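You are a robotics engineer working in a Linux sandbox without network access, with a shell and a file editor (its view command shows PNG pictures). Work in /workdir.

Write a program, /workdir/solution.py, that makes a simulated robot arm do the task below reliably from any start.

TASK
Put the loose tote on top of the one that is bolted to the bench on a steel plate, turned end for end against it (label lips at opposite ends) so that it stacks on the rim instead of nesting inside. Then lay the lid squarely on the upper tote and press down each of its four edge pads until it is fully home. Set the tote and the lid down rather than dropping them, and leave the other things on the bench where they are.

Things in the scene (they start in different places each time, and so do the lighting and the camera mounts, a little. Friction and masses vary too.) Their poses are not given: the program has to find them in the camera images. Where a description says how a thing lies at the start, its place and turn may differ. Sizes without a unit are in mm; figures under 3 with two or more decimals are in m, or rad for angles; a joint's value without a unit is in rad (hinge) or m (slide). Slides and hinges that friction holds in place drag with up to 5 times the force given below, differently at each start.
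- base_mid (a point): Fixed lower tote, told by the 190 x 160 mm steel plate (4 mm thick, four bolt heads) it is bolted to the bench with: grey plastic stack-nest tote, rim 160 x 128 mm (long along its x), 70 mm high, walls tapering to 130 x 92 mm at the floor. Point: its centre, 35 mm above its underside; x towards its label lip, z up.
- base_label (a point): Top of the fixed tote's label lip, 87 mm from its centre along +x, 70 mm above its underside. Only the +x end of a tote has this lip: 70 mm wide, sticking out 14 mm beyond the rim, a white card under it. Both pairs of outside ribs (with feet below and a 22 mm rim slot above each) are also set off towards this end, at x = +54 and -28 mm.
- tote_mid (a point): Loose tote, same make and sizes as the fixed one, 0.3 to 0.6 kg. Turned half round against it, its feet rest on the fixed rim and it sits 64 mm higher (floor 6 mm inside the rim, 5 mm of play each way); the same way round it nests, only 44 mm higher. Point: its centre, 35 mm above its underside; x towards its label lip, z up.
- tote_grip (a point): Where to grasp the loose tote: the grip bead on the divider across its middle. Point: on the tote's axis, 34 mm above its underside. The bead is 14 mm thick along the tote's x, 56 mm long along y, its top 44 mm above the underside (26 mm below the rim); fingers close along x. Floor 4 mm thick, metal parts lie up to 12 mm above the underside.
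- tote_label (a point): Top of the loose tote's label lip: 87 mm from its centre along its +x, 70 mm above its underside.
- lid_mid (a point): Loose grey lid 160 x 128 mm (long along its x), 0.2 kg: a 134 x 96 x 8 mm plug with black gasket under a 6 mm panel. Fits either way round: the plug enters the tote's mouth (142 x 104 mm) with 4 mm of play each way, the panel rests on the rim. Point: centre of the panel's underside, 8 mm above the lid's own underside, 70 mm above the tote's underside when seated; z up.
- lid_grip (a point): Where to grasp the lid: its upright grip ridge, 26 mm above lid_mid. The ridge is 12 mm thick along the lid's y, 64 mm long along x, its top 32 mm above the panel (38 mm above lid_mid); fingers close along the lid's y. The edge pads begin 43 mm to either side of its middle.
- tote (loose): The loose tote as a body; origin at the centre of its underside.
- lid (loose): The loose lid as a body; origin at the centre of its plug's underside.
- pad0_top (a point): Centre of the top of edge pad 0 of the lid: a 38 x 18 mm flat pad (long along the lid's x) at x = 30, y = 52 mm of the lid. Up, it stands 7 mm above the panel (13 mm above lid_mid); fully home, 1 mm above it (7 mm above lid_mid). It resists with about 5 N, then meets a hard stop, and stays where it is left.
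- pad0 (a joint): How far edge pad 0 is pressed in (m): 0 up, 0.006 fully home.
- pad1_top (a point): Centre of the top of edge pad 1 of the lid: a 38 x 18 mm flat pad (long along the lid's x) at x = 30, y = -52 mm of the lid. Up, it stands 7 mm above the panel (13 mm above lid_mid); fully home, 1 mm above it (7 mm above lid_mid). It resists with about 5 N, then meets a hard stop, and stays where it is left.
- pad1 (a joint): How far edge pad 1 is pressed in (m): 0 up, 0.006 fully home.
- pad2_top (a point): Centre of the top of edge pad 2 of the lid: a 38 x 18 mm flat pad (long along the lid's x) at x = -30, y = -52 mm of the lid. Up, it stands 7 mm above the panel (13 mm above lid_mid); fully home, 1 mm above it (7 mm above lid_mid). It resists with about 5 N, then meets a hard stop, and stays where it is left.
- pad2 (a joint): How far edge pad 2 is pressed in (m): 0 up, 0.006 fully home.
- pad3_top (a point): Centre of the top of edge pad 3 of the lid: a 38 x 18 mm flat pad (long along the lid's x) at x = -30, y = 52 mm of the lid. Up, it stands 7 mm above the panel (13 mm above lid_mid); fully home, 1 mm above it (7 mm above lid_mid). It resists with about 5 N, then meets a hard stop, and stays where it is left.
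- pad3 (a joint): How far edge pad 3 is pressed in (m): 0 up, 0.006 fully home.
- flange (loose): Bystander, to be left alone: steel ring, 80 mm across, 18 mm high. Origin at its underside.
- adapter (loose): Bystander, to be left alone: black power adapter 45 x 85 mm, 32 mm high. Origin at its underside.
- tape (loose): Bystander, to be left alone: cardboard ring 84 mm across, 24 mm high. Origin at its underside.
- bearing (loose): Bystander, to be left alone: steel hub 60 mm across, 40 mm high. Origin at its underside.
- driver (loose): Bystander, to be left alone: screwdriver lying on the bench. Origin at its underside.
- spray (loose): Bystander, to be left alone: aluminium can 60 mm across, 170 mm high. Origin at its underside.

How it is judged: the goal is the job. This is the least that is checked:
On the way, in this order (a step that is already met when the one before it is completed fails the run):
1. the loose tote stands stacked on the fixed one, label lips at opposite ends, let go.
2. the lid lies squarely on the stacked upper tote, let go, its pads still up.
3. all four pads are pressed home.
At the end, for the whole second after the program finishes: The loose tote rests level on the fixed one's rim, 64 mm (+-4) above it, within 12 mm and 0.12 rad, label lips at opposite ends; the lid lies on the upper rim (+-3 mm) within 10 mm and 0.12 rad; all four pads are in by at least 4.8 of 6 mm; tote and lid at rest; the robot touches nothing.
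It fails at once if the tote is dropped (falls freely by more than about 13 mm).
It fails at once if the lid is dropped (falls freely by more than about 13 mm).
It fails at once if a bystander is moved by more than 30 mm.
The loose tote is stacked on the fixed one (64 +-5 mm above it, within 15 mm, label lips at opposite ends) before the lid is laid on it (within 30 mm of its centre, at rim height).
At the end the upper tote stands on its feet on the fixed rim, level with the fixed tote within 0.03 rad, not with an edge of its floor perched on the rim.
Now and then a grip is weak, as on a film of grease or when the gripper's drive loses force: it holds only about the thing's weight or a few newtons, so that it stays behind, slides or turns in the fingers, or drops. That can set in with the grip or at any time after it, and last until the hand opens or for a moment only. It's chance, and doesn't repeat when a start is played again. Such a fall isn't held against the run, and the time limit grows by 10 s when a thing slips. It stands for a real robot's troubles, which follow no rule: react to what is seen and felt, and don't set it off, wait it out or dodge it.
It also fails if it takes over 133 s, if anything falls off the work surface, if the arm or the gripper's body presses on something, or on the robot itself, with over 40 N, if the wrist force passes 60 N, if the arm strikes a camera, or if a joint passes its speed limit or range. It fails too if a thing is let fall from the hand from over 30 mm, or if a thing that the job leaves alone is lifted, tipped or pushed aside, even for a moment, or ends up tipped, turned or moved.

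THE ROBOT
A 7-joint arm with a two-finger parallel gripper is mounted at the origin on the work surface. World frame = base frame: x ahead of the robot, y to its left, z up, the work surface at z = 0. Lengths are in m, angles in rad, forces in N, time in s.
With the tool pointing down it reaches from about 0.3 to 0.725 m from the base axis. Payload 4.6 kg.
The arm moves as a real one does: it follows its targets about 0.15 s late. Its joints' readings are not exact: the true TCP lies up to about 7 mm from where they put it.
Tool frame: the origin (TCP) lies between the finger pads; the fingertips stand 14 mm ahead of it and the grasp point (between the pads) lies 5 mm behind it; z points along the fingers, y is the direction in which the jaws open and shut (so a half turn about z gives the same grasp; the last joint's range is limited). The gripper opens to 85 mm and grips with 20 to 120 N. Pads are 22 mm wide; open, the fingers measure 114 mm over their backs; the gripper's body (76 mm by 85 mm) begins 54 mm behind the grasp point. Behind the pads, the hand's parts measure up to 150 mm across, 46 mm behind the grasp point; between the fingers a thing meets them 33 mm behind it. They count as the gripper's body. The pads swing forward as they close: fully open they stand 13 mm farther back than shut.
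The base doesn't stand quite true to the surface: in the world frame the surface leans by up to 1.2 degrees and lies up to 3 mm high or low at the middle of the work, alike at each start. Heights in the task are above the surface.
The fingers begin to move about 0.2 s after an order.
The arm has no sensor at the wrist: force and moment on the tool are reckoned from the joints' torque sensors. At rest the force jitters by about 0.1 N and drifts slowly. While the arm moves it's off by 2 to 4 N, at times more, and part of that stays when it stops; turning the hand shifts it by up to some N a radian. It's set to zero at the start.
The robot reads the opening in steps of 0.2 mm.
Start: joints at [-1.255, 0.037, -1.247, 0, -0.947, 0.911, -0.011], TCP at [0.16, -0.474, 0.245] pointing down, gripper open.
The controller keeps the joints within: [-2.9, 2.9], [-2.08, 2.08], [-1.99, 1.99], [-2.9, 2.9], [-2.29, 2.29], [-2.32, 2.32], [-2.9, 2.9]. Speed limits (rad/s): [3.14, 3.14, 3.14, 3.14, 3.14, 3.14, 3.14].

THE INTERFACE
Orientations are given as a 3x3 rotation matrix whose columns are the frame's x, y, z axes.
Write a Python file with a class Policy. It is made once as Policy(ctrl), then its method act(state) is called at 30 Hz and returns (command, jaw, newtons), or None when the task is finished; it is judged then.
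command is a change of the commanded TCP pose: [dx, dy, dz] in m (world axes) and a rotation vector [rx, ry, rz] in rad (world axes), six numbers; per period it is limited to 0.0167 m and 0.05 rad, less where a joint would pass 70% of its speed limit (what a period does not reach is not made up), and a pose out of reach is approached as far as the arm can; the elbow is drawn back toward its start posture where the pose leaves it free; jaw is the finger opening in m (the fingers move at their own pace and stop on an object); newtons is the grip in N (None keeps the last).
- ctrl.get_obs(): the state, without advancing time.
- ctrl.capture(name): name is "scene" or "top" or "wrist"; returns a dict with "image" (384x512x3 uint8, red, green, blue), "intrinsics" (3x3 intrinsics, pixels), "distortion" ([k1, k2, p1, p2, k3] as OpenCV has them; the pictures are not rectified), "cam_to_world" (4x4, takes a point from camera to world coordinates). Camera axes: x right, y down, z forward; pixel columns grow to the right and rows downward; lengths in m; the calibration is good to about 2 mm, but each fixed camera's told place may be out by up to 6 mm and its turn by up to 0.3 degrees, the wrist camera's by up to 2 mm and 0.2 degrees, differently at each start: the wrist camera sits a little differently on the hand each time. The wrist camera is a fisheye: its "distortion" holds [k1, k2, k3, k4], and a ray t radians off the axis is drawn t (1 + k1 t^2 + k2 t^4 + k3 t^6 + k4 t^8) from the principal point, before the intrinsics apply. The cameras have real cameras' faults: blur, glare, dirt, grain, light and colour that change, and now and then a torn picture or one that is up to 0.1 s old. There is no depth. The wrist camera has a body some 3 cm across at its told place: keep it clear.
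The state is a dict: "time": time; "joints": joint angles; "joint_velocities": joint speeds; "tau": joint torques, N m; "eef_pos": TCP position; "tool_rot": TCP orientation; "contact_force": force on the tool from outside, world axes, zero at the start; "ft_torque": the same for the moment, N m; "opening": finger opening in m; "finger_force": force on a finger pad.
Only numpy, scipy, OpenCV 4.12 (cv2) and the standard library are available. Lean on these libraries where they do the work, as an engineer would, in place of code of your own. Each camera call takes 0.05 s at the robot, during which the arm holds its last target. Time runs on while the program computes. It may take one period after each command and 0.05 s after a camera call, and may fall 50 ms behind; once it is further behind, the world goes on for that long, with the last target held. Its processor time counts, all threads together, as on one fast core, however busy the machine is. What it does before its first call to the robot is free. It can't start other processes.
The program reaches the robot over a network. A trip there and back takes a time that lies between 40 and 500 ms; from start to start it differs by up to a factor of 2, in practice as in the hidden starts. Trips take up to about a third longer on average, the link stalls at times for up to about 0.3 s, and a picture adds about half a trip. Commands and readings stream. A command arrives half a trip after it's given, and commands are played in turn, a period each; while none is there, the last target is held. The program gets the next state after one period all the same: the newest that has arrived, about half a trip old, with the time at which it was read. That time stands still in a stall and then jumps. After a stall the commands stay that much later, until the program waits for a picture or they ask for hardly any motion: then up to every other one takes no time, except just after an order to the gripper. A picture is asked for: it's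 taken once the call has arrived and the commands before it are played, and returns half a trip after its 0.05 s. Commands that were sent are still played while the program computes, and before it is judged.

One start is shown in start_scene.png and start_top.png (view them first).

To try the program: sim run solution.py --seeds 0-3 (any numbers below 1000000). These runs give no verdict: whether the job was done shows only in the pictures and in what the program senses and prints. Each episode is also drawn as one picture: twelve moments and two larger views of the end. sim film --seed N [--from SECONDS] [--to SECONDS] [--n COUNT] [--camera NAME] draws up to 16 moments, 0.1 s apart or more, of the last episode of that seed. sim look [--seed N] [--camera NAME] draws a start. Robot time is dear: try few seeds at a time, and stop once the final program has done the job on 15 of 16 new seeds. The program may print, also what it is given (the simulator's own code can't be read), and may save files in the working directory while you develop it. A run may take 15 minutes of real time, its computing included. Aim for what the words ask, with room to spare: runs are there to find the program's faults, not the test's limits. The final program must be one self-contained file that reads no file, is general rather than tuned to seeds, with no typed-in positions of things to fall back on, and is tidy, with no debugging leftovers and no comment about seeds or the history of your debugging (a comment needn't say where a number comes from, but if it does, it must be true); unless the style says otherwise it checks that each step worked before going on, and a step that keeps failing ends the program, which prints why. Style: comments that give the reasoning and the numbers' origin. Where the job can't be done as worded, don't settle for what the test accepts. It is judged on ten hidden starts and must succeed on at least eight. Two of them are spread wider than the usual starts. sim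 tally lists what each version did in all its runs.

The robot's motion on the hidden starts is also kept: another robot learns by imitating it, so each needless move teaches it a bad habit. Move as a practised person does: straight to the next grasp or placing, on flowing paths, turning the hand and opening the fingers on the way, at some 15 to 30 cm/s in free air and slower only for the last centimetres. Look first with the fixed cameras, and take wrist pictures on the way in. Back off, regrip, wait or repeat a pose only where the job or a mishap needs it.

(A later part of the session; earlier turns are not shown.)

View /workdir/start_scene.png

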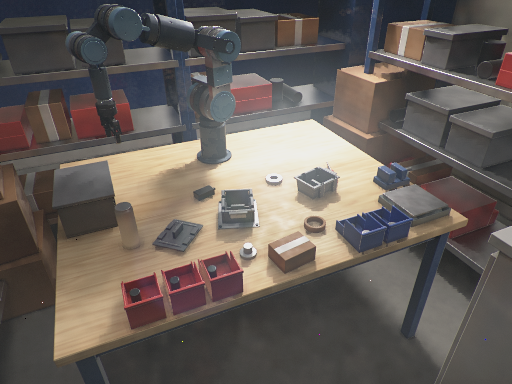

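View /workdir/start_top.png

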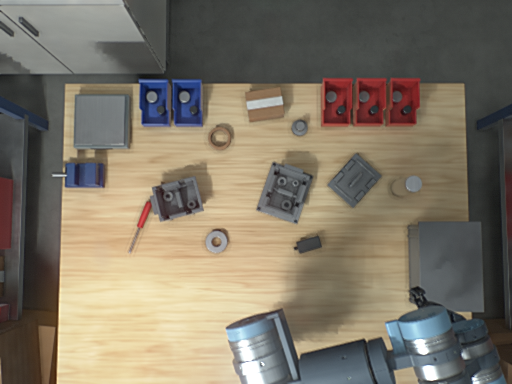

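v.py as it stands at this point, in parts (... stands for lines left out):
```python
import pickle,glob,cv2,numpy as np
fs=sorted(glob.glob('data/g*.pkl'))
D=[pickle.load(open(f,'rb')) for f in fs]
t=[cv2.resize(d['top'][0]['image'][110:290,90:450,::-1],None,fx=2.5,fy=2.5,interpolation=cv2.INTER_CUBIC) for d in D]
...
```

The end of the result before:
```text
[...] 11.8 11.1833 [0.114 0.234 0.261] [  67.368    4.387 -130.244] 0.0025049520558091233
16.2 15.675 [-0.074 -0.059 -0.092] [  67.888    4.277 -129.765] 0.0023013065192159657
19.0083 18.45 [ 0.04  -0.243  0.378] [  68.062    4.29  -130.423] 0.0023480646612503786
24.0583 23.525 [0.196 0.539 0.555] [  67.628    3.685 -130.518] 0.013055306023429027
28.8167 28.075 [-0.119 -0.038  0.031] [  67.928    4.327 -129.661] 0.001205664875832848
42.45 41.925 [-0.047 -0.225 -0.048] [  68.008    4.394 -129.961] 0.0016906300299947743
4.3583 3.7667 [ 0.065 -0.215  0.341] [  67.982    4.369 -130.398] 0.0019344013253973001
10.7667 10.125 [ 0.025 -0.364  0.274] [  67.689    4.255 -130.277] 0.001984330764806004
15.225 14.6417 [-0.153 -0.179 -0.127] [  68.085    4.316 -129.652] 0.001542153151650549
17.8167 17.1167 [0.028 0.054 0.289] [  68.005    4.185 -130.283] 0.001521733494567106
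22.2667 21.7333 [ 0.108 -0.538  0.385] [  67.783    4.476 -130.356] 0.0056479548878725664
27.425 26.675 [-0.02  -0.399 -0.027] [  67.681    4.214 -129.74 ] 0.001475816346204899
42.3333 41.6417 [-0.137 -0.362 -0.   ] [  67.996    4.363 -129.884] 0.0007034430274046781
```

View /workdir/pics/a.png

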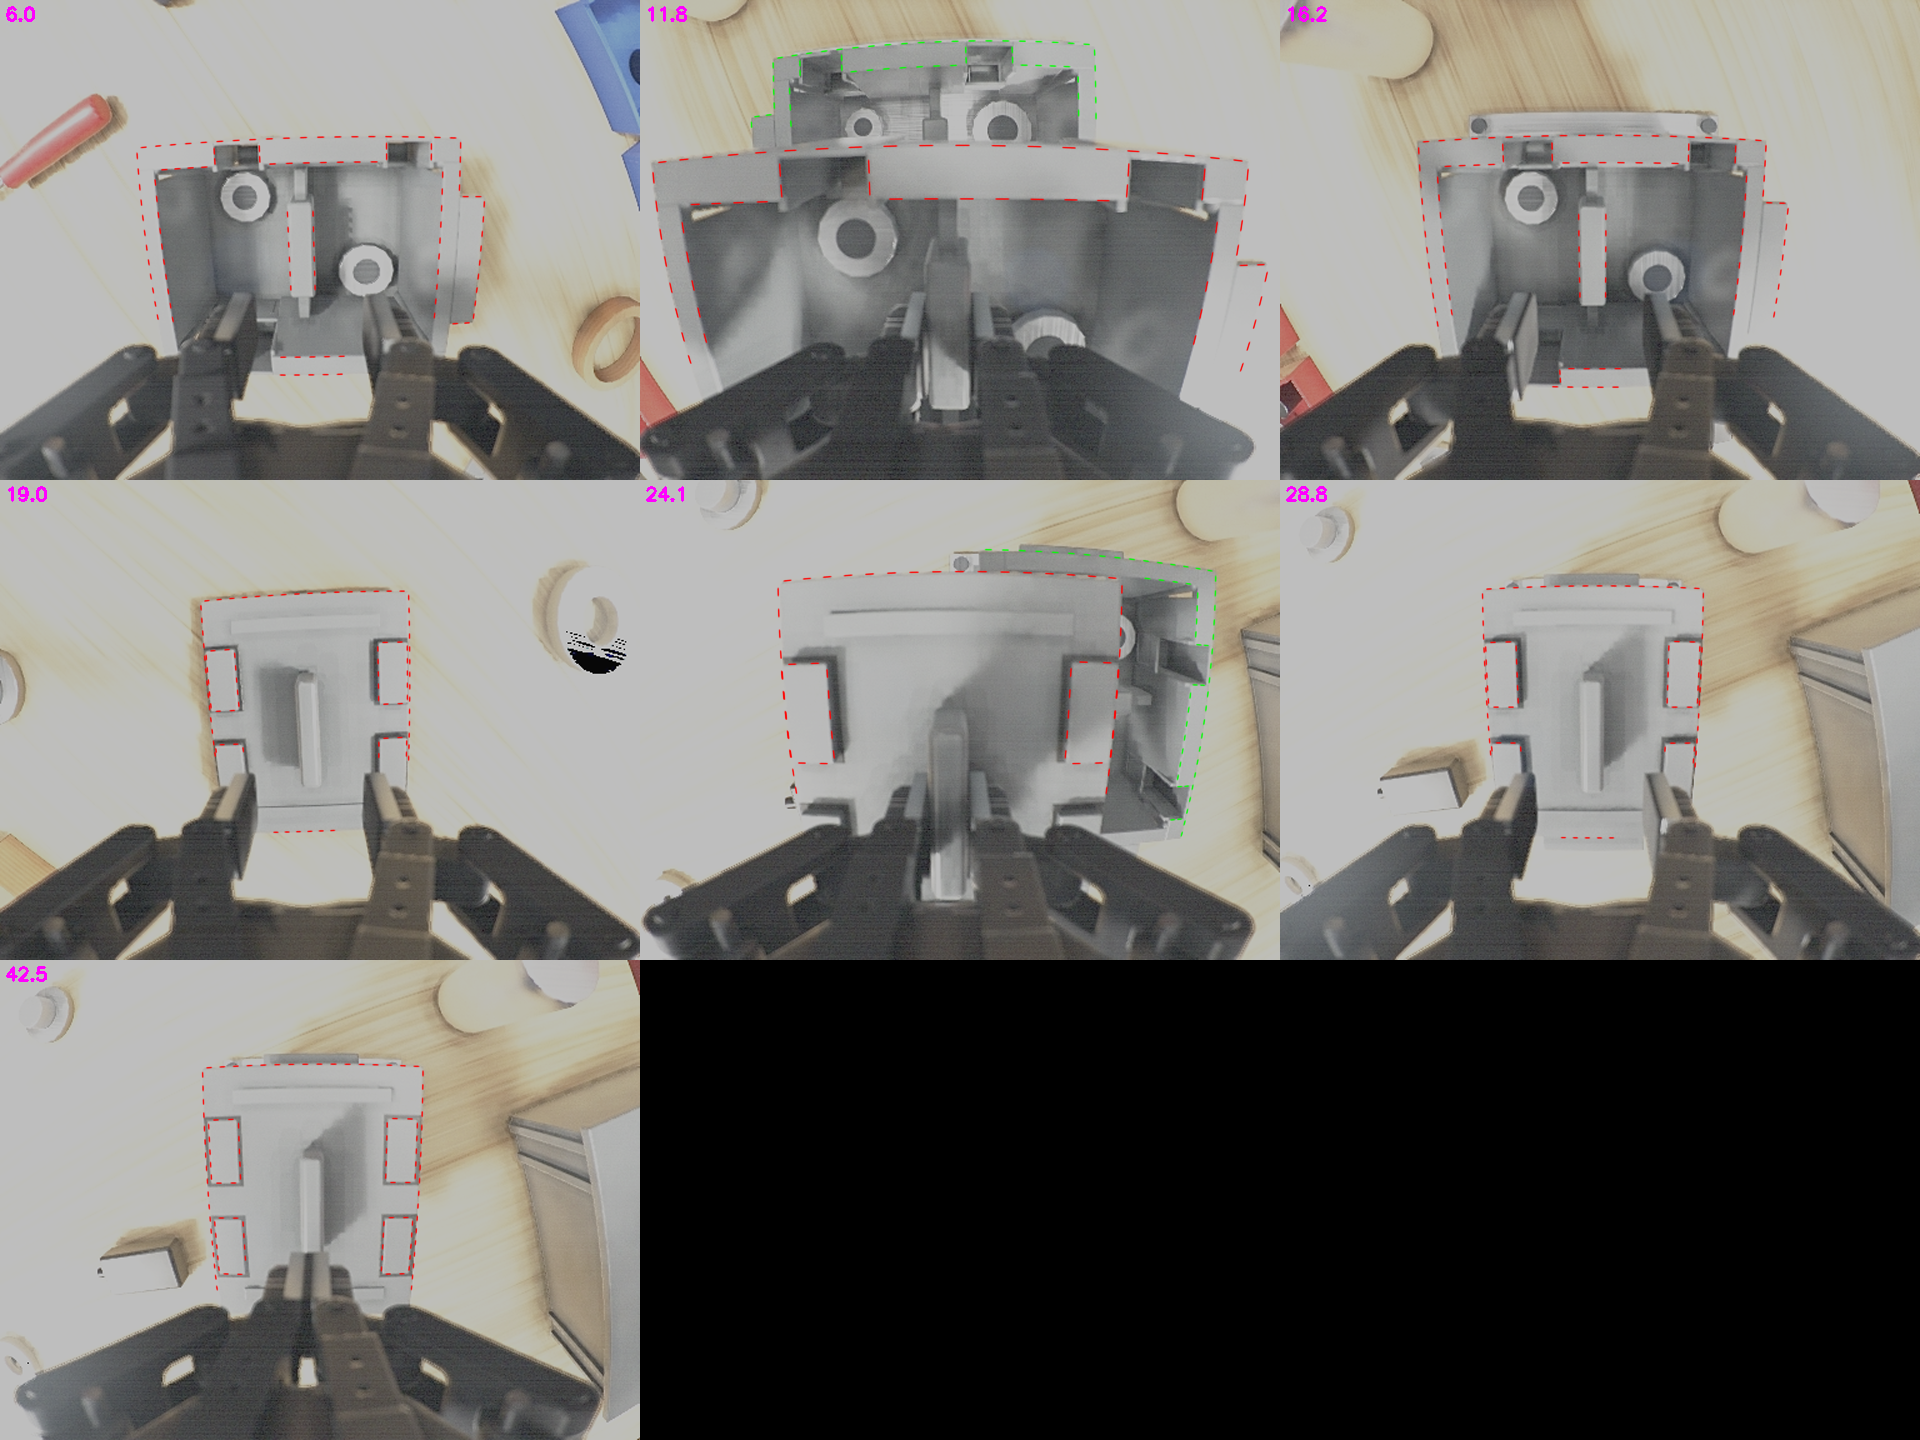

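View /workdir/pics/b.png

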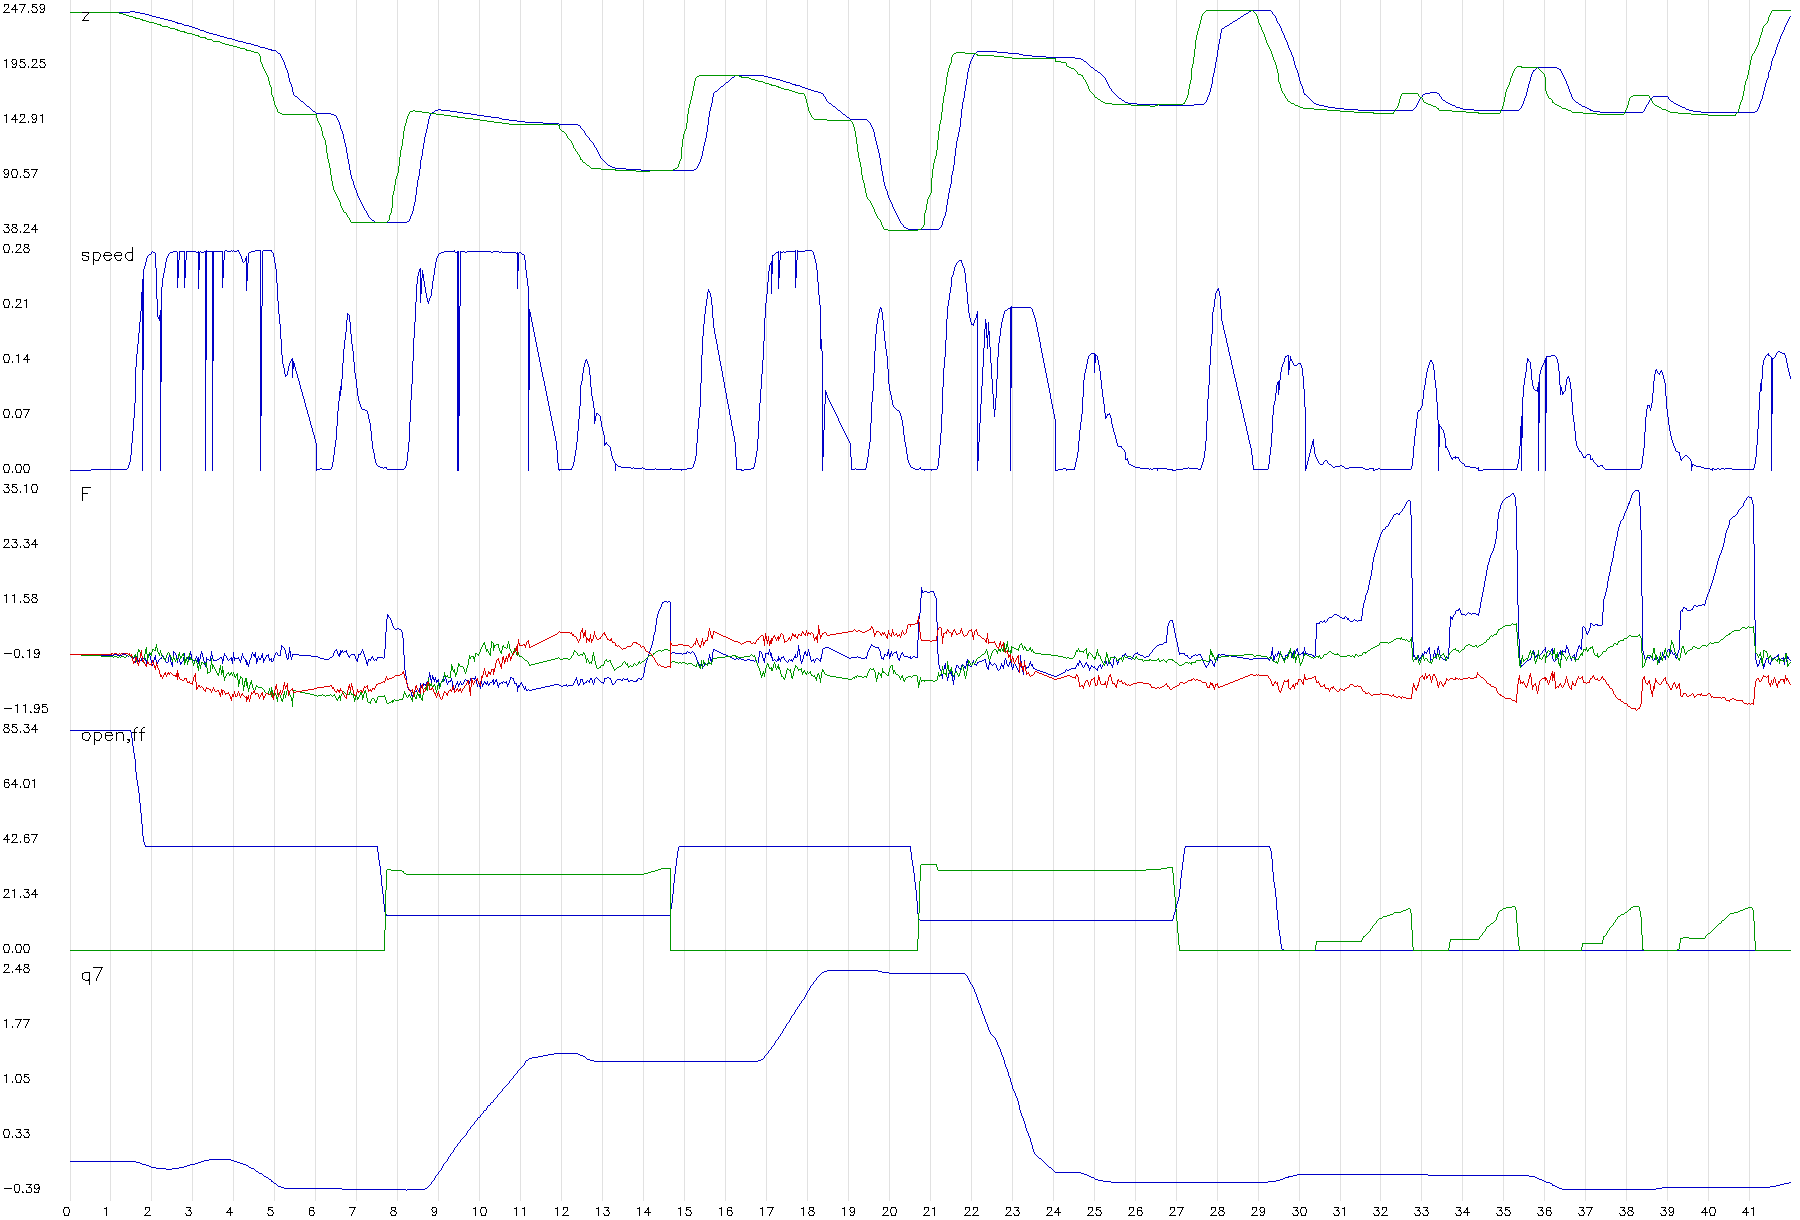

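```bash
cd /workdir; python3 - <<'E'
s=open('part2.py').read()
a=s.index('def fit_standing');b=s.index('def fit_held')
s=s[:a]+'''def best_of(fits):
    return max(fits, key=lambda fit: fit.score)


def fit_standing(view, model, guess):
    """Fit a thing within 25 mm of `guess` (the top camera's and the joints' errors added up).

    One picture gives the tilt only to about a degree, so the guess's tilt is kept unless the
    edges clearly ask for another.
    """
    guesses = variants(guess, np.radians([-4, -2, 0, 2, 4]), np.array([-5, 0, 5]) * MM)
    kept = refine(view, model, search(view, model, guesses, 25 * MM, MM).pose, guess, 0.002)
    free = refine(view, model, kept.pose, guess, 0.03)
    leans = tilt_between(free.pose, guess) > 0.03 and free.score > kept.score + 0.1
    return free if leans else kept


def fit_either_end(view, model, guess):
    """As fit_standing, but turn a tote end for end if its slots and lip clearly say so."""
    fit = fit_standing(view, model, guess)
    if model in (TOTE, BASE):
        turned = fit_standing(view, model, fit.pose @ HALF_TURN)
        if turned.score > fit.score + 0.05:
            return turned
    return fit


def fit_askew(view, model, guess, heights):
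    """Wide, slow search for a thing that has fallen: near `guess`, at any of the heights (above
    the bench), turned by up to 30 degrees and leaning by as much."""
    def leaning(T, angles, yaws):
        middle = pose((0, 0, model.top))
        return [T] + [T @ middle @ pose(rotvec=(a, b, 0)) @ pose(rotvec=(0, 0, yaw)) @ inv(middle)
                      for a in angles for b in angles for yaw in yaws if np.hypot(a, b) < 0.6]

    def polish(T):
        for spread in (1, 0.4):
            near = np.radians([-5, 0, 5]) * spread
            guesses = [g for z in (0, -6 * MM, 6 * MM)
                       for g in leaning(T @ pose((0, 0, z * spread)), near, 0.6 * near)]
            T = search(view, model, guesses, 16 * MM, 1.5 * MM).pose
        return refine(view, model, refine(view, model, T, T, 0.1).pose, T, 0.1)

    yaws = np.radians(range(-30, 31, 6))
    level = [on_bench(*guess[:2, 3], yaw_of(guess), height) for height in heights]
    for angles in ([0], np.radians(range(-30, 31, 10))):
        rough = [search(view, model, leaning(T, angles, yaws), 75 * MM, 3 * MM) for T in level]
        fit = best_of(polish(f.pose) for f in sorted(rough, key=lambda f: -f.score)[:3])
        if fit.score >= GOOD_FIT:
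            break
    return fit


'''+s[b:]
s=s[:s.index('def fit_held')]+'''def fit_held(view, model, guess, hand):
    """Fit a thing in the fingers. Flat pads let it slide, and swing about the line between them."""
    def slipped(swings, slides):
        local = inv(hand) @ guess
        return [guess] + [hand @ pose((0, 0, z), (0, a, 0)) @ local for a in swings for z in slides]

    T = search(view, model, slipped([0], np.arange(-3, 4) * MM), 6 * MM, MM).pose
    fit = refine(view, model, T, guess, 0.005)
    if fit.score < 0.7:
        guesses = slipped(np.radians(range(-36, 37, 3)), np.arange(-3, 28, 3) * MM)
        T = search(view, model, guesses, 20 * MM, MM).pose
        moved = refine(view, model, refine(view, model, T, T, 0.1).pose, T, 0.1)
        if moved.score > fit.score + 0.1:
            return moved
    return fit


'''+s[s.index('# ---------------------------------------------------------------------------------------------\n# Motion'):s.index('def plan_steps')]+'''def plan_steps(start, legs):
    """Per-period steps through the (pose, speed) legs. Each leg speeds up while the one before it
    slows down, so the hand rounds the corners without stopping."""
    steps, at, last_ramp = np.zeros((0, 6)), start, 0
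    for goal, speed in legs:
        goal = to_vector(goal)
        delta, at = goal - at, goal
        length, turn = np.linalg.norm(delta[:3]), np.linalg.norm(delta[3:])
        cruise = max(length / speed, turn / TURN_RATE)
        ramp = min(0.45, 0.15 + speed, np.sqrt(max(length, 0.1 * turn) / ACCELERATION))
        ramp_count = max(2, round(ramp / DT))
        profile = np.convolve(np.ones(max(ramp_count, int(np.ceil(cruise / DT)))),
                              np.hanning(ramp_count + 2)[1:-1])
        first = len(steps) - min(last_ramp, ramp_count)
        steps = np.pad(steps, ((0, first + len(profile) - len(steps)), (0, 0)))
        steps[first:] += np.outer(profile / profile.sum(), delta)
        last_ramp = ramp_count
    return steps


def across(start, goal):
    """Legs from one pose to another: straight, or bowed outward if that passes too near the base."""
    a, b = to_vector(start), to_vector(goal)
    share = -a[:2] @ (b - a)[:2] / max(np.sum((b - a)[:2] ** 2), 1e-9)
    nearest = a + share * (b - a)
    radius = np.hypot(*nearest[:2])
    if not 0.1 < share < 0.9 or radius > INNER_REACH:
        return [(goal, FAST)]
    nearest[:2] *= (INNER_REACH + 0.02) / radius
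    return [(to_pose(nearest), FAST), (goal, FAST)]


class GiveUp(Exception):
    """The job cannot go on; the message says why."""


class Lost(Exception):
    """The fingers have shut on nothing."""


class Arm:
    """The robot as seen by a script. Its moving methods are generators: each `yield` is one period.

    The readings lag the commands by about DELAY, so moves are planned ahead from the commanded
    pose, and only grips and contacts wait for readings.
    """

    def __init__(self, ctrl, state):
        self.ctrl, self.state = ctrl, state
        self.q = to_vector(self.measured())
        self.velocity = np.zeros(6)
        self.jaw = OPEN
        self.least_opening = None  # set while a thing is held
        self.touches = deque(maxlen=150)  # recent (height, upward force) readings

    def measured(self):
        T = pose(self.state["eef_pos"])
        T[:3, :3] = self.state["tool_rot"]
        return T

    def commanded(self):
        return to_pose(self.q)

    def force_up(self):
        return self.state["contact_force"] @ BENCH[:3, 2]

    def step(self, delta):
        before = self.commanded()
        self.q, self.velocity = self.q + delta, delta
        turn = Rotation.from_matrix(self.commanded()[:3, :3] @ before[:3, :3].T).as_rotvec()
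        self.state = yield np.r_[delta[:3], turn], self.jaw, GRIP_FORCE
        self.touches.append((height_of(self.measured()), self.force_up()))
        self.check_grip()

    def check_grip(self):
        if self.least_opening is not None and self.state["opening"] < self.least_opening:
            self.least_opening = None
            raise Lost

    def move(self, *legs):
        for delta in plan_steps(self.q, legs):
            yield from self.step(delta)

    def fly_to(self, goal):
        """Empty hand to `goal`, coming down late so as to stay above the things on the way."""
        start = self.commanded()
        extra = height_of(start) - height_of(goal)
        if extra > 0.02:
            yield from self.move(*across(start, raised(goal, 0.6 * extra)), (goal, NEAR))
        elif extra < -0.02:
            above = raised(start, -extra)
            yield from self.move((above, FAST), *across(above, goal))
        else:
            yield from self.move(*across(start, goal))

    def brake(self):
        for delta in np.outer(np.linspace(1, 0, 8)[1:], self.velocity):
            yield from self.step(delta)

    def wait(self, seconds, until=lambda: False):
        """Hold still; True as soon as `until` holds, False when the time is up."""
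        for _ in range(round(seconds / DT)):
            if until():
                return True
            yield from self.step(np.zeros(6))
        return False

    def view(self, camera):
        view = View(self.ctrl.capture(camera), fisheye=camera == "wrist")
        self.state = self.ctrl.get_obs()
        return view

    def wrist_view(self):
        """A picture can be 0.1 s old and the arm lags 0.15 s, so let it come to rest first."""
        yield from self.wait(0.25)
        view = self.view("wrist")
        error = to_vector(self.measured()) - self.q
        if np.linalg.norm(error[:3]) > 1.5 * MM or np.linalg.norm(error[3:]) > 0.01:
            # Still moving after a stall, or the controller has dropped what it could not reach.
            view = self.view("wrist")
            self.q = to_vector(self.measured())
        self.check_grip()
        view.hide_hand(self.state["opening"])
        return view

    def feel_down(self, depth, zero, limit, felt):
        """Creep down until felt() holds (True), or for `depth` (False).

        The steps that the readings do not show yet are kept so small that the upward force would
        stay within `limit` of `zero` even if all of them ran into something rigid.
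        """
        count = round(DELAY / DT)
        unseen = deque([0.0] * (count - 1), count - 1)
        gone, stale, stamp, idle = 0.0, 0, None, 0
        while not felt():
            stale = stale + 1 if self.state["time"] == stamp else 0
            stamp = self.state["time"]
            advance = 0.0
            if stale <= 2:  # else the link has stalled
                room = (limit - max(self.force_up() - zero, 0)) / STIFFNESS
                advance = max(0, min(room / count, room - sum(unseen), depth - gone))
                unseen.append(advance)
                idle = 0 if advance > 1e-6 else idle + 1
            if idle > count:
                return False
            gone += advance
            yield from self.step(np.r_[-advance * BENCH[:3, 2], 0, 0, 0])
        return True


# ---------------------------------------------------------------------------------------------
# The job
# ---------------------------------------------------------------------------------------------
ATTEMPTS = 4
HOVER = 0.105  # above a grasp: the whole thing is in the wrist picture, the fingers clear of it
CLEAR = 0.035  # under a carried thing: leaves room for it to slide 25 mm, to the fingertips

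# grip: the hand's pose in the thing's frame. Both put the fingertips 6 mm or more above what is
# under them (the parts in the tote, the lid's panel). width: between the fingers. onto: what it
# goes on; seats: its poses in that thing's frame; entry: how deep it goes into the mouth.
Load = namedtuple("Load", "model grip width onto seats entry")
TOTE_LOAD = Load(TOTE, pose((0, 0, 33 * MM), (0, 0, np.pi / 2)) @ DOWN, 14 * MM,
                 BASE, [pose((0, 0, 64 * MM)) @ HALF_TURN], 6 * MM)
LID_LOAD = Load(LID, pose((0, 0, 34 * MM)) @ DOWN, 12 * MM,
                TOTE, [pose((0, 0, 62 * MM)), pose((0, 0, 62 * MM)) @ HALF_TURN], 8 * MM)


def difference(A, B):
    """Distance and angle between two poses."""
    D = inv(A) @ B
    return np.linalg.norm(D[:3, 3]), Rotation.from_matrix(D[:3, :3]).magnitude()


def is_seated(thing, seat):
    """Perched on the rim, a thing's middle is 3 to 4 mm high and it leans by 0.05 rad or more."""
    off = inv(seat) @ thing
    return (np.abs(off[:2, 3]).max() < 6.5 * MM and -5 * MM < off[2, 3] < 2.5 * MM
            and abs(yaw_of(off)) < 0.08 and tilt_between(seat, thing) < 0.03)


class Policy:
    def __init__(self, ctrl):
        self.ctrl = ctrl
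        self.arm = self.script = None
        self.where = {}  # model -> latest pose
        self.shift = None  # from where the top camera puts things to where the hand finds them

    def act(self, state):
        try:
            if self.script is None:
                self.arm = Arm(self.ctrl, state)
                self.script = self.job()
                return next(self.script)
            return self.script.send(state)
        except StopIteration:
            self.report("done: tote stacked, lid on, four pads home")
        except GiveUp as reason:
            self.report(f"stopped: {reason}")
        return None

    def report(self, text):
        print(f"{self.arm.state['time']:.1f} s: {text}")

    def job(self):
        self.find([BASE, TOTE, LID])
        yield from self.put_on(TOTE_LOAD)
        yield from self.put_on(LID_LOAD)
        yield from self.press_pads()

    # -- seeing ---------------------------------------------------------------------------------
    def find(self, models):
        """Find things lying on the bench with the fixed cameras."""
        for _ in range(ATTEMPTS):
            fits = survey(self.arm.view("top"), self.arm.view("scene"), models)
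            if fits and min(fit.score for fit in fits) >= GOOD_SURVEY:
                shift = np.eye(4) if self.shift is None else self.shift
                return {model: shift @ fit.pose for model, fit in zip(models, fits)}
        raise GiveUp("the fixed cameras do not show: " + ", ".join(m.name for m in models))

    def locate(self, load):
        """Update the thing's pose from a wrist picture (True). If it is not to be seen there, as
        after a fall, draw the arm back and ask the fixed cameras (False)."""
        model, guess = load.model, self.where[load.model]
        for wide in (False, True):  # a second picture, since the first may have been torn
            view = yield from self.arm.wrist_view()
            fit = fit_either_end(view, model, guess)
            if wide and fit.score < GOOD_FIT:
                highest = height_of(guess) + 0.04
                fit = fit_askew(view, model, guess, np.arange(0, highest, 0.012)[-7:])
            if fit.score >= GOOD_FIT:
                self.where[model] = fit.pose
                if self.shift is None:
                    self.shift = pose((fit.pose - guess)[:3, 3] * (1, 1, 0))
                    for other in (BASE, LID):
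                        self.where[other] = self.shift @ self.where[other]
                return True
        self.report(f"the {model.name} is not under the hand")
        back = at_height(self.arm.commanded(), 0.25)
        back[:2, 3] *= INNER_REACH / np.hypot(*back[:2, 3])
        yield from self.arm.fly_to(back)
        self.where[model] = self.find([BASE, TOTE] if model is TOTE else [LID])[model]
        return False

    # -- moving a thing -------------------------------------------------------------------------
    def put_on(self, load):
        """Pick the thing up and seat it; pick it up again from wherever a mishap leaves it."""
        arm, model = self.arm, load.model
        seen = False
        for _ in range(ATTEMPTS):
            grip, seat = yield from self.approach(load, seen)
            start = self.where[model]
            try:
                grip = yield from self.grasp(load, grip)
                yield from self.carry_and_set_down(load, grip, seat)
            except Lost:
                self.report(f"the {model.name} has slipped out of the fingers")
                self.where[model] = self.landing(load, arm.measured() @ inv(grip), start)
                arm.jaw, seen = OPEN, False
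                yield from arm.brake()
                continue
            self.where[model] = self.where[load.onto] @ seat
            out = arm.commanded() @ pose((0, 0, -0.04))
            hover = within_reach(raised(self.where[model] @ self.level_grip(load, grip), 0.09))
            yield from arm.move((out, FAST), (hover, FAST))
            seen = yield from self.locate(load)
            if seen and any(is_seated(self.where[model], self.where[load.onto] @ s)
                            for s in load.seats):
                return
            self.report(f"the {model.name} is not seated")
        raise GiveUp(f"the {model.name} was not seated in {ATTEMPTS} attempts")

    def landing(self, load, lost_at, start):
        """Where a lost thing should be: where it was, or under the place where it was let go."""
        if np.linalg.norm((lost_at - start)[:2, 3]) < 0.03:
            return start
        seat = self.where[load.onto] @ load.seats[0]
        on_seat = np.linalg.norm((lost_at - seat)[:2, 3]) < 0.075
        return on_bench(*lost_at[:2, 3], yaw_of(lost_at), height_of(seat) if on_seat else 0)

    def choose_grip(self, load):
        """The quicker of the two grasps (and seats) that keeps the last joint within its range."""
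        options = []
        for grip in (load.grip, HALF_TURN @ load.grip):
            for seat in load.seats:
                now, pick = self.arm.commanded(), self.where[load.model] @ grip
                place = self.where[load.onto] @ seat @ grip
                excess = max(abs(wrist_angle(pick)), abs(wrist_angle(place))) - WRIST_RANGE
                seconds = 100 * max(0, excess)
                for a, b in ((now, pick), (pick, place)):
                    delta = to_vector(b) - to_vector(a)
                    turning = abs(delta[3]) / TURN_RATE
                    seconds += max(np.linalg.norm(delta[:2]) / FAST, turning) + 0.3 * turning
                # With the camera trailing, the tote must pass its seat and come back to show it.
                if load is TOTE_LOAD and place[:2, 0] @ (place - pick)[:2, 3] < 0:
                    seconds += 2
                options.append((seconds, grip, seat))
        return min(options, key=lambda option: option[0])[1:]

    def approach(self, load, seen):
        """Come above the thing, turned for the grasp, and see it from there."""
        for _ in range(ATTEMPTS + 1):
            grip, seat = self.choose_grip(load)
            hover = within_reach(self.where[load.model] @ grip @ pose((0, 0, -HOVER)))
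            distance, angle = difference(hover, self.arm.commanded())
            if seen and distance < 0.035 and angle < 0.15:
                return grip, seat
            yield from self.arm.fly_to(hover)
            seen = yield from self.locate(load)
        raise GiveUp(f"the wrist camera does not find the {load.model.name}")

    def grasp(self, load, grip):
        """Go down and close; close once more if the fingers do not feel a firm grip."""
        arm, hand = self.arm, self.where[load.model] @ grip
        yield from arm.move((hand @ pose((0, 0, -0.04)), FAST), (hand, 0.1))
        for _ in range(2):
            arm.jaw, arm.least_opening = 0.0, load.width - 5 * MM
            if (yield from arm.wait(1.8, lambda: arm.state["opening"] < load.width + 2 * MM
                                    and arm.state["finger_force"] > GRIP_FORCE / 2)):
                return grip
            self.report(f"no firm grip on the {load.model.name}")
            yield from self.let_go(load)
        raise GiveUp(f"the fingers get no firm grip on the {load.model.name}")

    def let_go(self, load):
        arm = self.arm
        arm.jaw, arm.least_opening = OPEN, None
        # The fingers start 0.2 s late: time enough to take back the overrun into the contact.
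        yield from arm.move((at_height(arm.commanded(), height_of(arm.measured())), SLOW))
        if not (yield from arm.wait(2, lambda: arm.state["opening"] > load.width + 3 * MM)):
            raise GiveUp("the fingers do not open")

    def viewing_stop(self, load, grip, seat):
        """The hand's pose short of the seat from which the camera sees it past the held thing."""
        above = raised(self.where[load.onto] @ seat @ grip, load.entry + CLEAR)
        if load is TOTE_LOAD:  # the tote fills the picture but for a strip on the camera's side
            return within_reach(above @ pose((-40 * MM, 0, 0)))
        side = 1 if above[:2, 1] @ (self.arm.commanded() - above)[:2, 3] > 0 else -1
        return within_reach(above @ pose((-20 * MM, side * 50 * MM, 0)))

    def see_held(self, load, grip):
        """Take a picture; return it with the held thing masked, and the grip as it now is."""
        for _ in range(ATTEMPTS):
            view = yield from self.arm.wrist_view()
            hand = self.arm.measured()
            fit = fit_held(view, load.model, hand @ inv(grip), hand)
            if fit.score >= GOOD_FIT:
                view.hide_thing(load.model, fit.pose)
                return view, inv(fit.pose) @ hand
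        raise GiveUp(f"the {load.model.name} cannot be made out in the fingers")

    def see_seat(self, load, grip, seat):
        """Go to the viewing stop and measure both the seat and the grip; return the grip."""
        arm = self.arm
        for _ in range(ATTEMPTS):
            stop, start = self.viewing_stop(load, grip, seat), arm.commanded()
            lifted = at_height(start, max(height_of(start), height_of(stop)))
            yield from arm.move((lifted, FAST), *across(lifted, stop))
            view, grip = yield from self.see_held(load, grip)
            guess = self.where[load.onto]
            fit = fit_either_end(view, load.onto, guess)
            if fit.score >= GOOD_FIT:
                # The seat stands level on the bench; this strip of it says little about tilt.
                self.where[load.onto] = on_bench(*fit.pose[:2, 3], yaw_of(fit.pose))
                self.where[load.onto][:3, 3] = fit.pose[:3, 3]
                if difference(fit.pose, guess)[1] < 1:  # else its label is at the other end
                    return grip
        raise GiveUp(f"the {load.onto.name} cannot be made out under the {load.model.name}")

    def carry_and_set_down(self, load, grip, seat):
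        arm = self.arm
        for _ in range(ATTEMPTS):
            planned, grip = grip, (yield from self.see_seat(load, grip, seat))
            target = self.where[load.onto] @ seat
            slide, swing = difference(planned, grip)
            if slide > 5 * MM or swing > 0.05:
                # It may still be moving: check again just above the mouth, where a fall is short.
                self.report(f"the {load.model.name} has moved in the fingers")
                yield from arm.move((raised(target @ grip, load.entry + 25 * MM), NEAR),
                                    (raised(target @ grip, load.entry + 12 * MM), NEAR))
                _, grip = yield from self.see_held(load, grip)
            goal, zero = target @ grip, arm.force_up()
            height = min(height_of(arm.commanded()) - height_of(goal), load.entry + 20 * MM)
            yield from arm.move((raised(goal, height), NEAR),
                                (raised(goal, load.entry + 4 * MM), 0.08),
                                (raised(goal, 2 * MM), SLOW))
            # A weak grip slides without building up 6 N, so arriving unfelt is no failure.
            yield from arm.feel_down(5 * MM, zero, 30, lambda: arm.force_up() - zero > 6)
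            if height_of(arm.measured()) - height_of(goal) < 3.5 * MM:
                yield from self.let_go(load)
                return
            self.report(f"the {load.model.name} has met the rim too early")
        raise GiveUp(f"the {load.model.name} does not go into its seat")

    # -- the pads -------------------------------------------------------------------------------
    def press_pads(self):
        """Press each pad with the shut fingertips, going round the lid."""
        arm, lid = self.arm, self.where[LID]
        if abs(wrap(yaw_of(lid) - yaw_of(arm.commanded()))) > np.pi / 2:
            lid = lid @ HALF_TURN
        arm.jaw = 0.0
        zero, lift_off = arm.force_up(), []
        # The wrist camera's place is good to 2 mm only: the first stop corrects the height.
        correction, margin = 0.0, 1.5 * MM
        for number, (x, y) in enumerate(PADS):
            # 3 mm toward the lid's middle keeps the push inside the upper tote's feet.
            tips = (x - 3 * np.sign(x), y - np.sign(y), 15)
            home = lid @ pose(np.array(tips) * MM + (0, 0, TIP + correction)) @ DOWN
            # Every other hop crosses the ridge, whose top is 31 mm above a pad that is home.
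            hop = (16 if number % 2 else 42) * MM
            yield from arm.move(*[(raised(T, hop), NEAR) for T in lift_off + [home]],
                                (raised(home, 9 * MM), NEAR), (raised(home, margin), 0.025))
            stopped = yield from arm.feel_down(9 * MM, zero, 44, lambda: self.at_stop(home, zero))
            miss = height_of(arm.measured()) - height_of(home)
            if not stopped or abs(miss) > (1.5 if number else 3.5) * MM:
                yield from arm.move((raised(home, 0.05), NEAR))
                raise GiveUp(f"pad {number + 1} of 4 does not come to its stop")
            correction, margin, lift_off = correction + miss, 0.0, [home]
        yield from arm.move((raised(home, 0.05), NEAR), (lid @ pose((0, 0, 0.12)) @ DOWN, NEAR))
        for _ in range(ATTEMPTS):
            fit = fit_standing((yield from arm.wrist_view()), LID_SHUT, lid)
            if fit.score >= GOOD_FIT and is_seated(fit.pose, lid):
                return
        raise GiveUp("the lid does not look seated after pressing")

    def at_stop(self, home, zero):
        """A pad slides at a steady 5 to 25 N; at its stop the force climbs above that level."""
        heights, forces = np.array(self.arm.touches).T
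        sliding = forces[np.abs(heights - heights[-1] - 2.5 * MM) < 1.5 * MM][-8:] - zero
        drag = 25
        if len(sliding) and heights[-1] < height_of(home) + 3 * MM and np.median(sliding) > 3:
            drag = min(drag, np.median(sliding))
        return forces[-1] - zero > drag + 7
'''
s=s.replace('''REACH = 0.715
''','''ACCELERATION = 0.7  # m/s^2
INNER_REACH, REACH = 0.32, 0.72
DELAY = 0.6  # s from a command to its reading: the longest trips met, plus the arm's lag
GRIP_FORCE = 30  # N: several times what 0.6 kg needs
OPEN = 40 * MM  # 13 mm beside the bead or ridge, and narrow enough for the tote's mouth
''')
s=s.replace('''        self.find([BASE, TOTE, LID])
''','''        self.where = self.find([BASE, TOTE, LID])
''')
s=s.replace("grip = yield from self.grasp(load, grip)","yield from self.grasp(load, grip)").replace('''GRIP_FORCE / 2)):
                return grip''','''GRIP_FORCE / 2)):
                return''').replace("self.level_grip(load, grip)","grip")
open('part2.py','w').write(s)
s=open('part1.py').read()
s=s.replace("np.linalg.inv(","inv(").replace("import numpy as np\n","import numpy as np\nfrom numpy.linalg import inv\n")
s=s.replace("PADS = ((30, 52), (30, -52), (-30, -52), (-30, 52))  # mm","PADS = ((30, 52), (-30, 52), (-30, -52), (30, -52))  # mm, in the order they are pressed")
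s=s.replace('''were matched
''','''were matched
GOOD_FIT = 0.55
GOOD_SURVEY = 0.25
''')
open('part1.py','w').write(s)
E
cat part1.py part2.py > solution.py; cat solution.py devtail.py > dev.py
cat > t3.py <<'E'
from show import *
import time
rng=np.random.default_rng(0)
for f in sorted(glob.glob('data/g*.pkl')):
    d=pickle.load(open(f,'rb'));t0=time.process_time()
    r=survey(View(d['top'][0],False),View(d['scene'][0],False),[BASE,TOTE,LID]);print([round(x.score,2) for x in r],round(time.process_time()-t0,2))
for f in sys.argv[1:]:
    R=load(f)
    for fit in R['fits']:
        if fit[0]!='fit_standing':continue
        v=mkview(R,fit);m=M[fit[2]];T=fit[4][0]
        w=[]
        for k in range(8):
            a=rng.uniform(0,7);G=T@pose((.05*np.cos(a),.05*np.sin(a),0),(0,0,rng.choice([0,.3,-.2])))
            w.append(fit_standing(v,m,G).score)
        print(f,fit[2],'ok %.2f'%fit_standing(v,m,T).score,'end %.2f'%fit_standing(v,m,T@HALF_TURN).score,'wrong',np.array(w).round(2))
E
python3 t3.py 5226 5227
```

```text
[0.41, 0.57, 0.53] 0.31
[0.39, 0.59, 0.54] 0.21
[0.4, 0.59, 0.47] 0.22
[0.46, 0.6, 0.39] 0.21
[0.35, 0.52, 0.46] 0.2
[0.49, 0.57, 0.44] 0.21
[0.4, 0.52, 0.45] 0.2
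[0.46, 0.55, 0.46] 0.2
5226 tote ok 0.85 end 0.62 wrong [0.19 0.36 0.36 0.19 0.29 0.16 0.36 0.22]
5226 fixed tote ok 0.84 end 0.68 wrong [0.21 0.45 0.42 0.23 0.42 0.3  0.43 0.45]
5226 tote ok 0.75 end 0.66 wrong [0.27 0.2  0.19 0.25 0.32 0.22 0.27 0.26]
5226 lid ok 0.98 end 0.98 wrong [0.36 0.49 0.36 0.14 0.12 0.22 0.49 0.45]
5226 tote ok 0.75 end 0.58 wrong [0.36 0.63 0.24 0.5  0.39 0.35 0.63 0.54]
5226 lid ok 0.91 end 0.91 wrong [0.24 0.29 0.26 0.27 0.15 0.17 0.17 0.16]
5226 shut lid ok 0.87 end 0.87 wrong [0.34 0.67 0.31 0.19 0.46 0.33 0.29 0.33]
5227 tote ok 0.81 end 0.62 wrong [0.46 0.23 0.47 0.52 0.33 0.31 0.46 0.28]
5227 fixed tote ok 0.94 end 0.68 wrong [0.24 0.33 0.59 0.22 0.26 0.52 0.25 0.34]
5227 tote ok 0.90 end 0.75 wrong [0.32 0.2  0.33 0.31 0.34 0.21 0.19 0.3 ]
5227 lid ok 0.94 end 0.94 wrong [0.43 0.3  0.42 0.36 0.44 0.44 0.39 0.38]
5227 tote ok 0.85 end 0.54 wrong [0.49 0.32 0.29 0.34 0.43 0.29 0.34 0.45]
5227 lid ok 0.92 end 0.92 wrong [0.56 0.24 0.27 0.26 0.49 0.22 0.24 0.46]
5227 shut lid ok 0.81 end 0.81 wrong [0.23 0.47 0.23 0.23 0.37 0.28 0.35 0.46]
```

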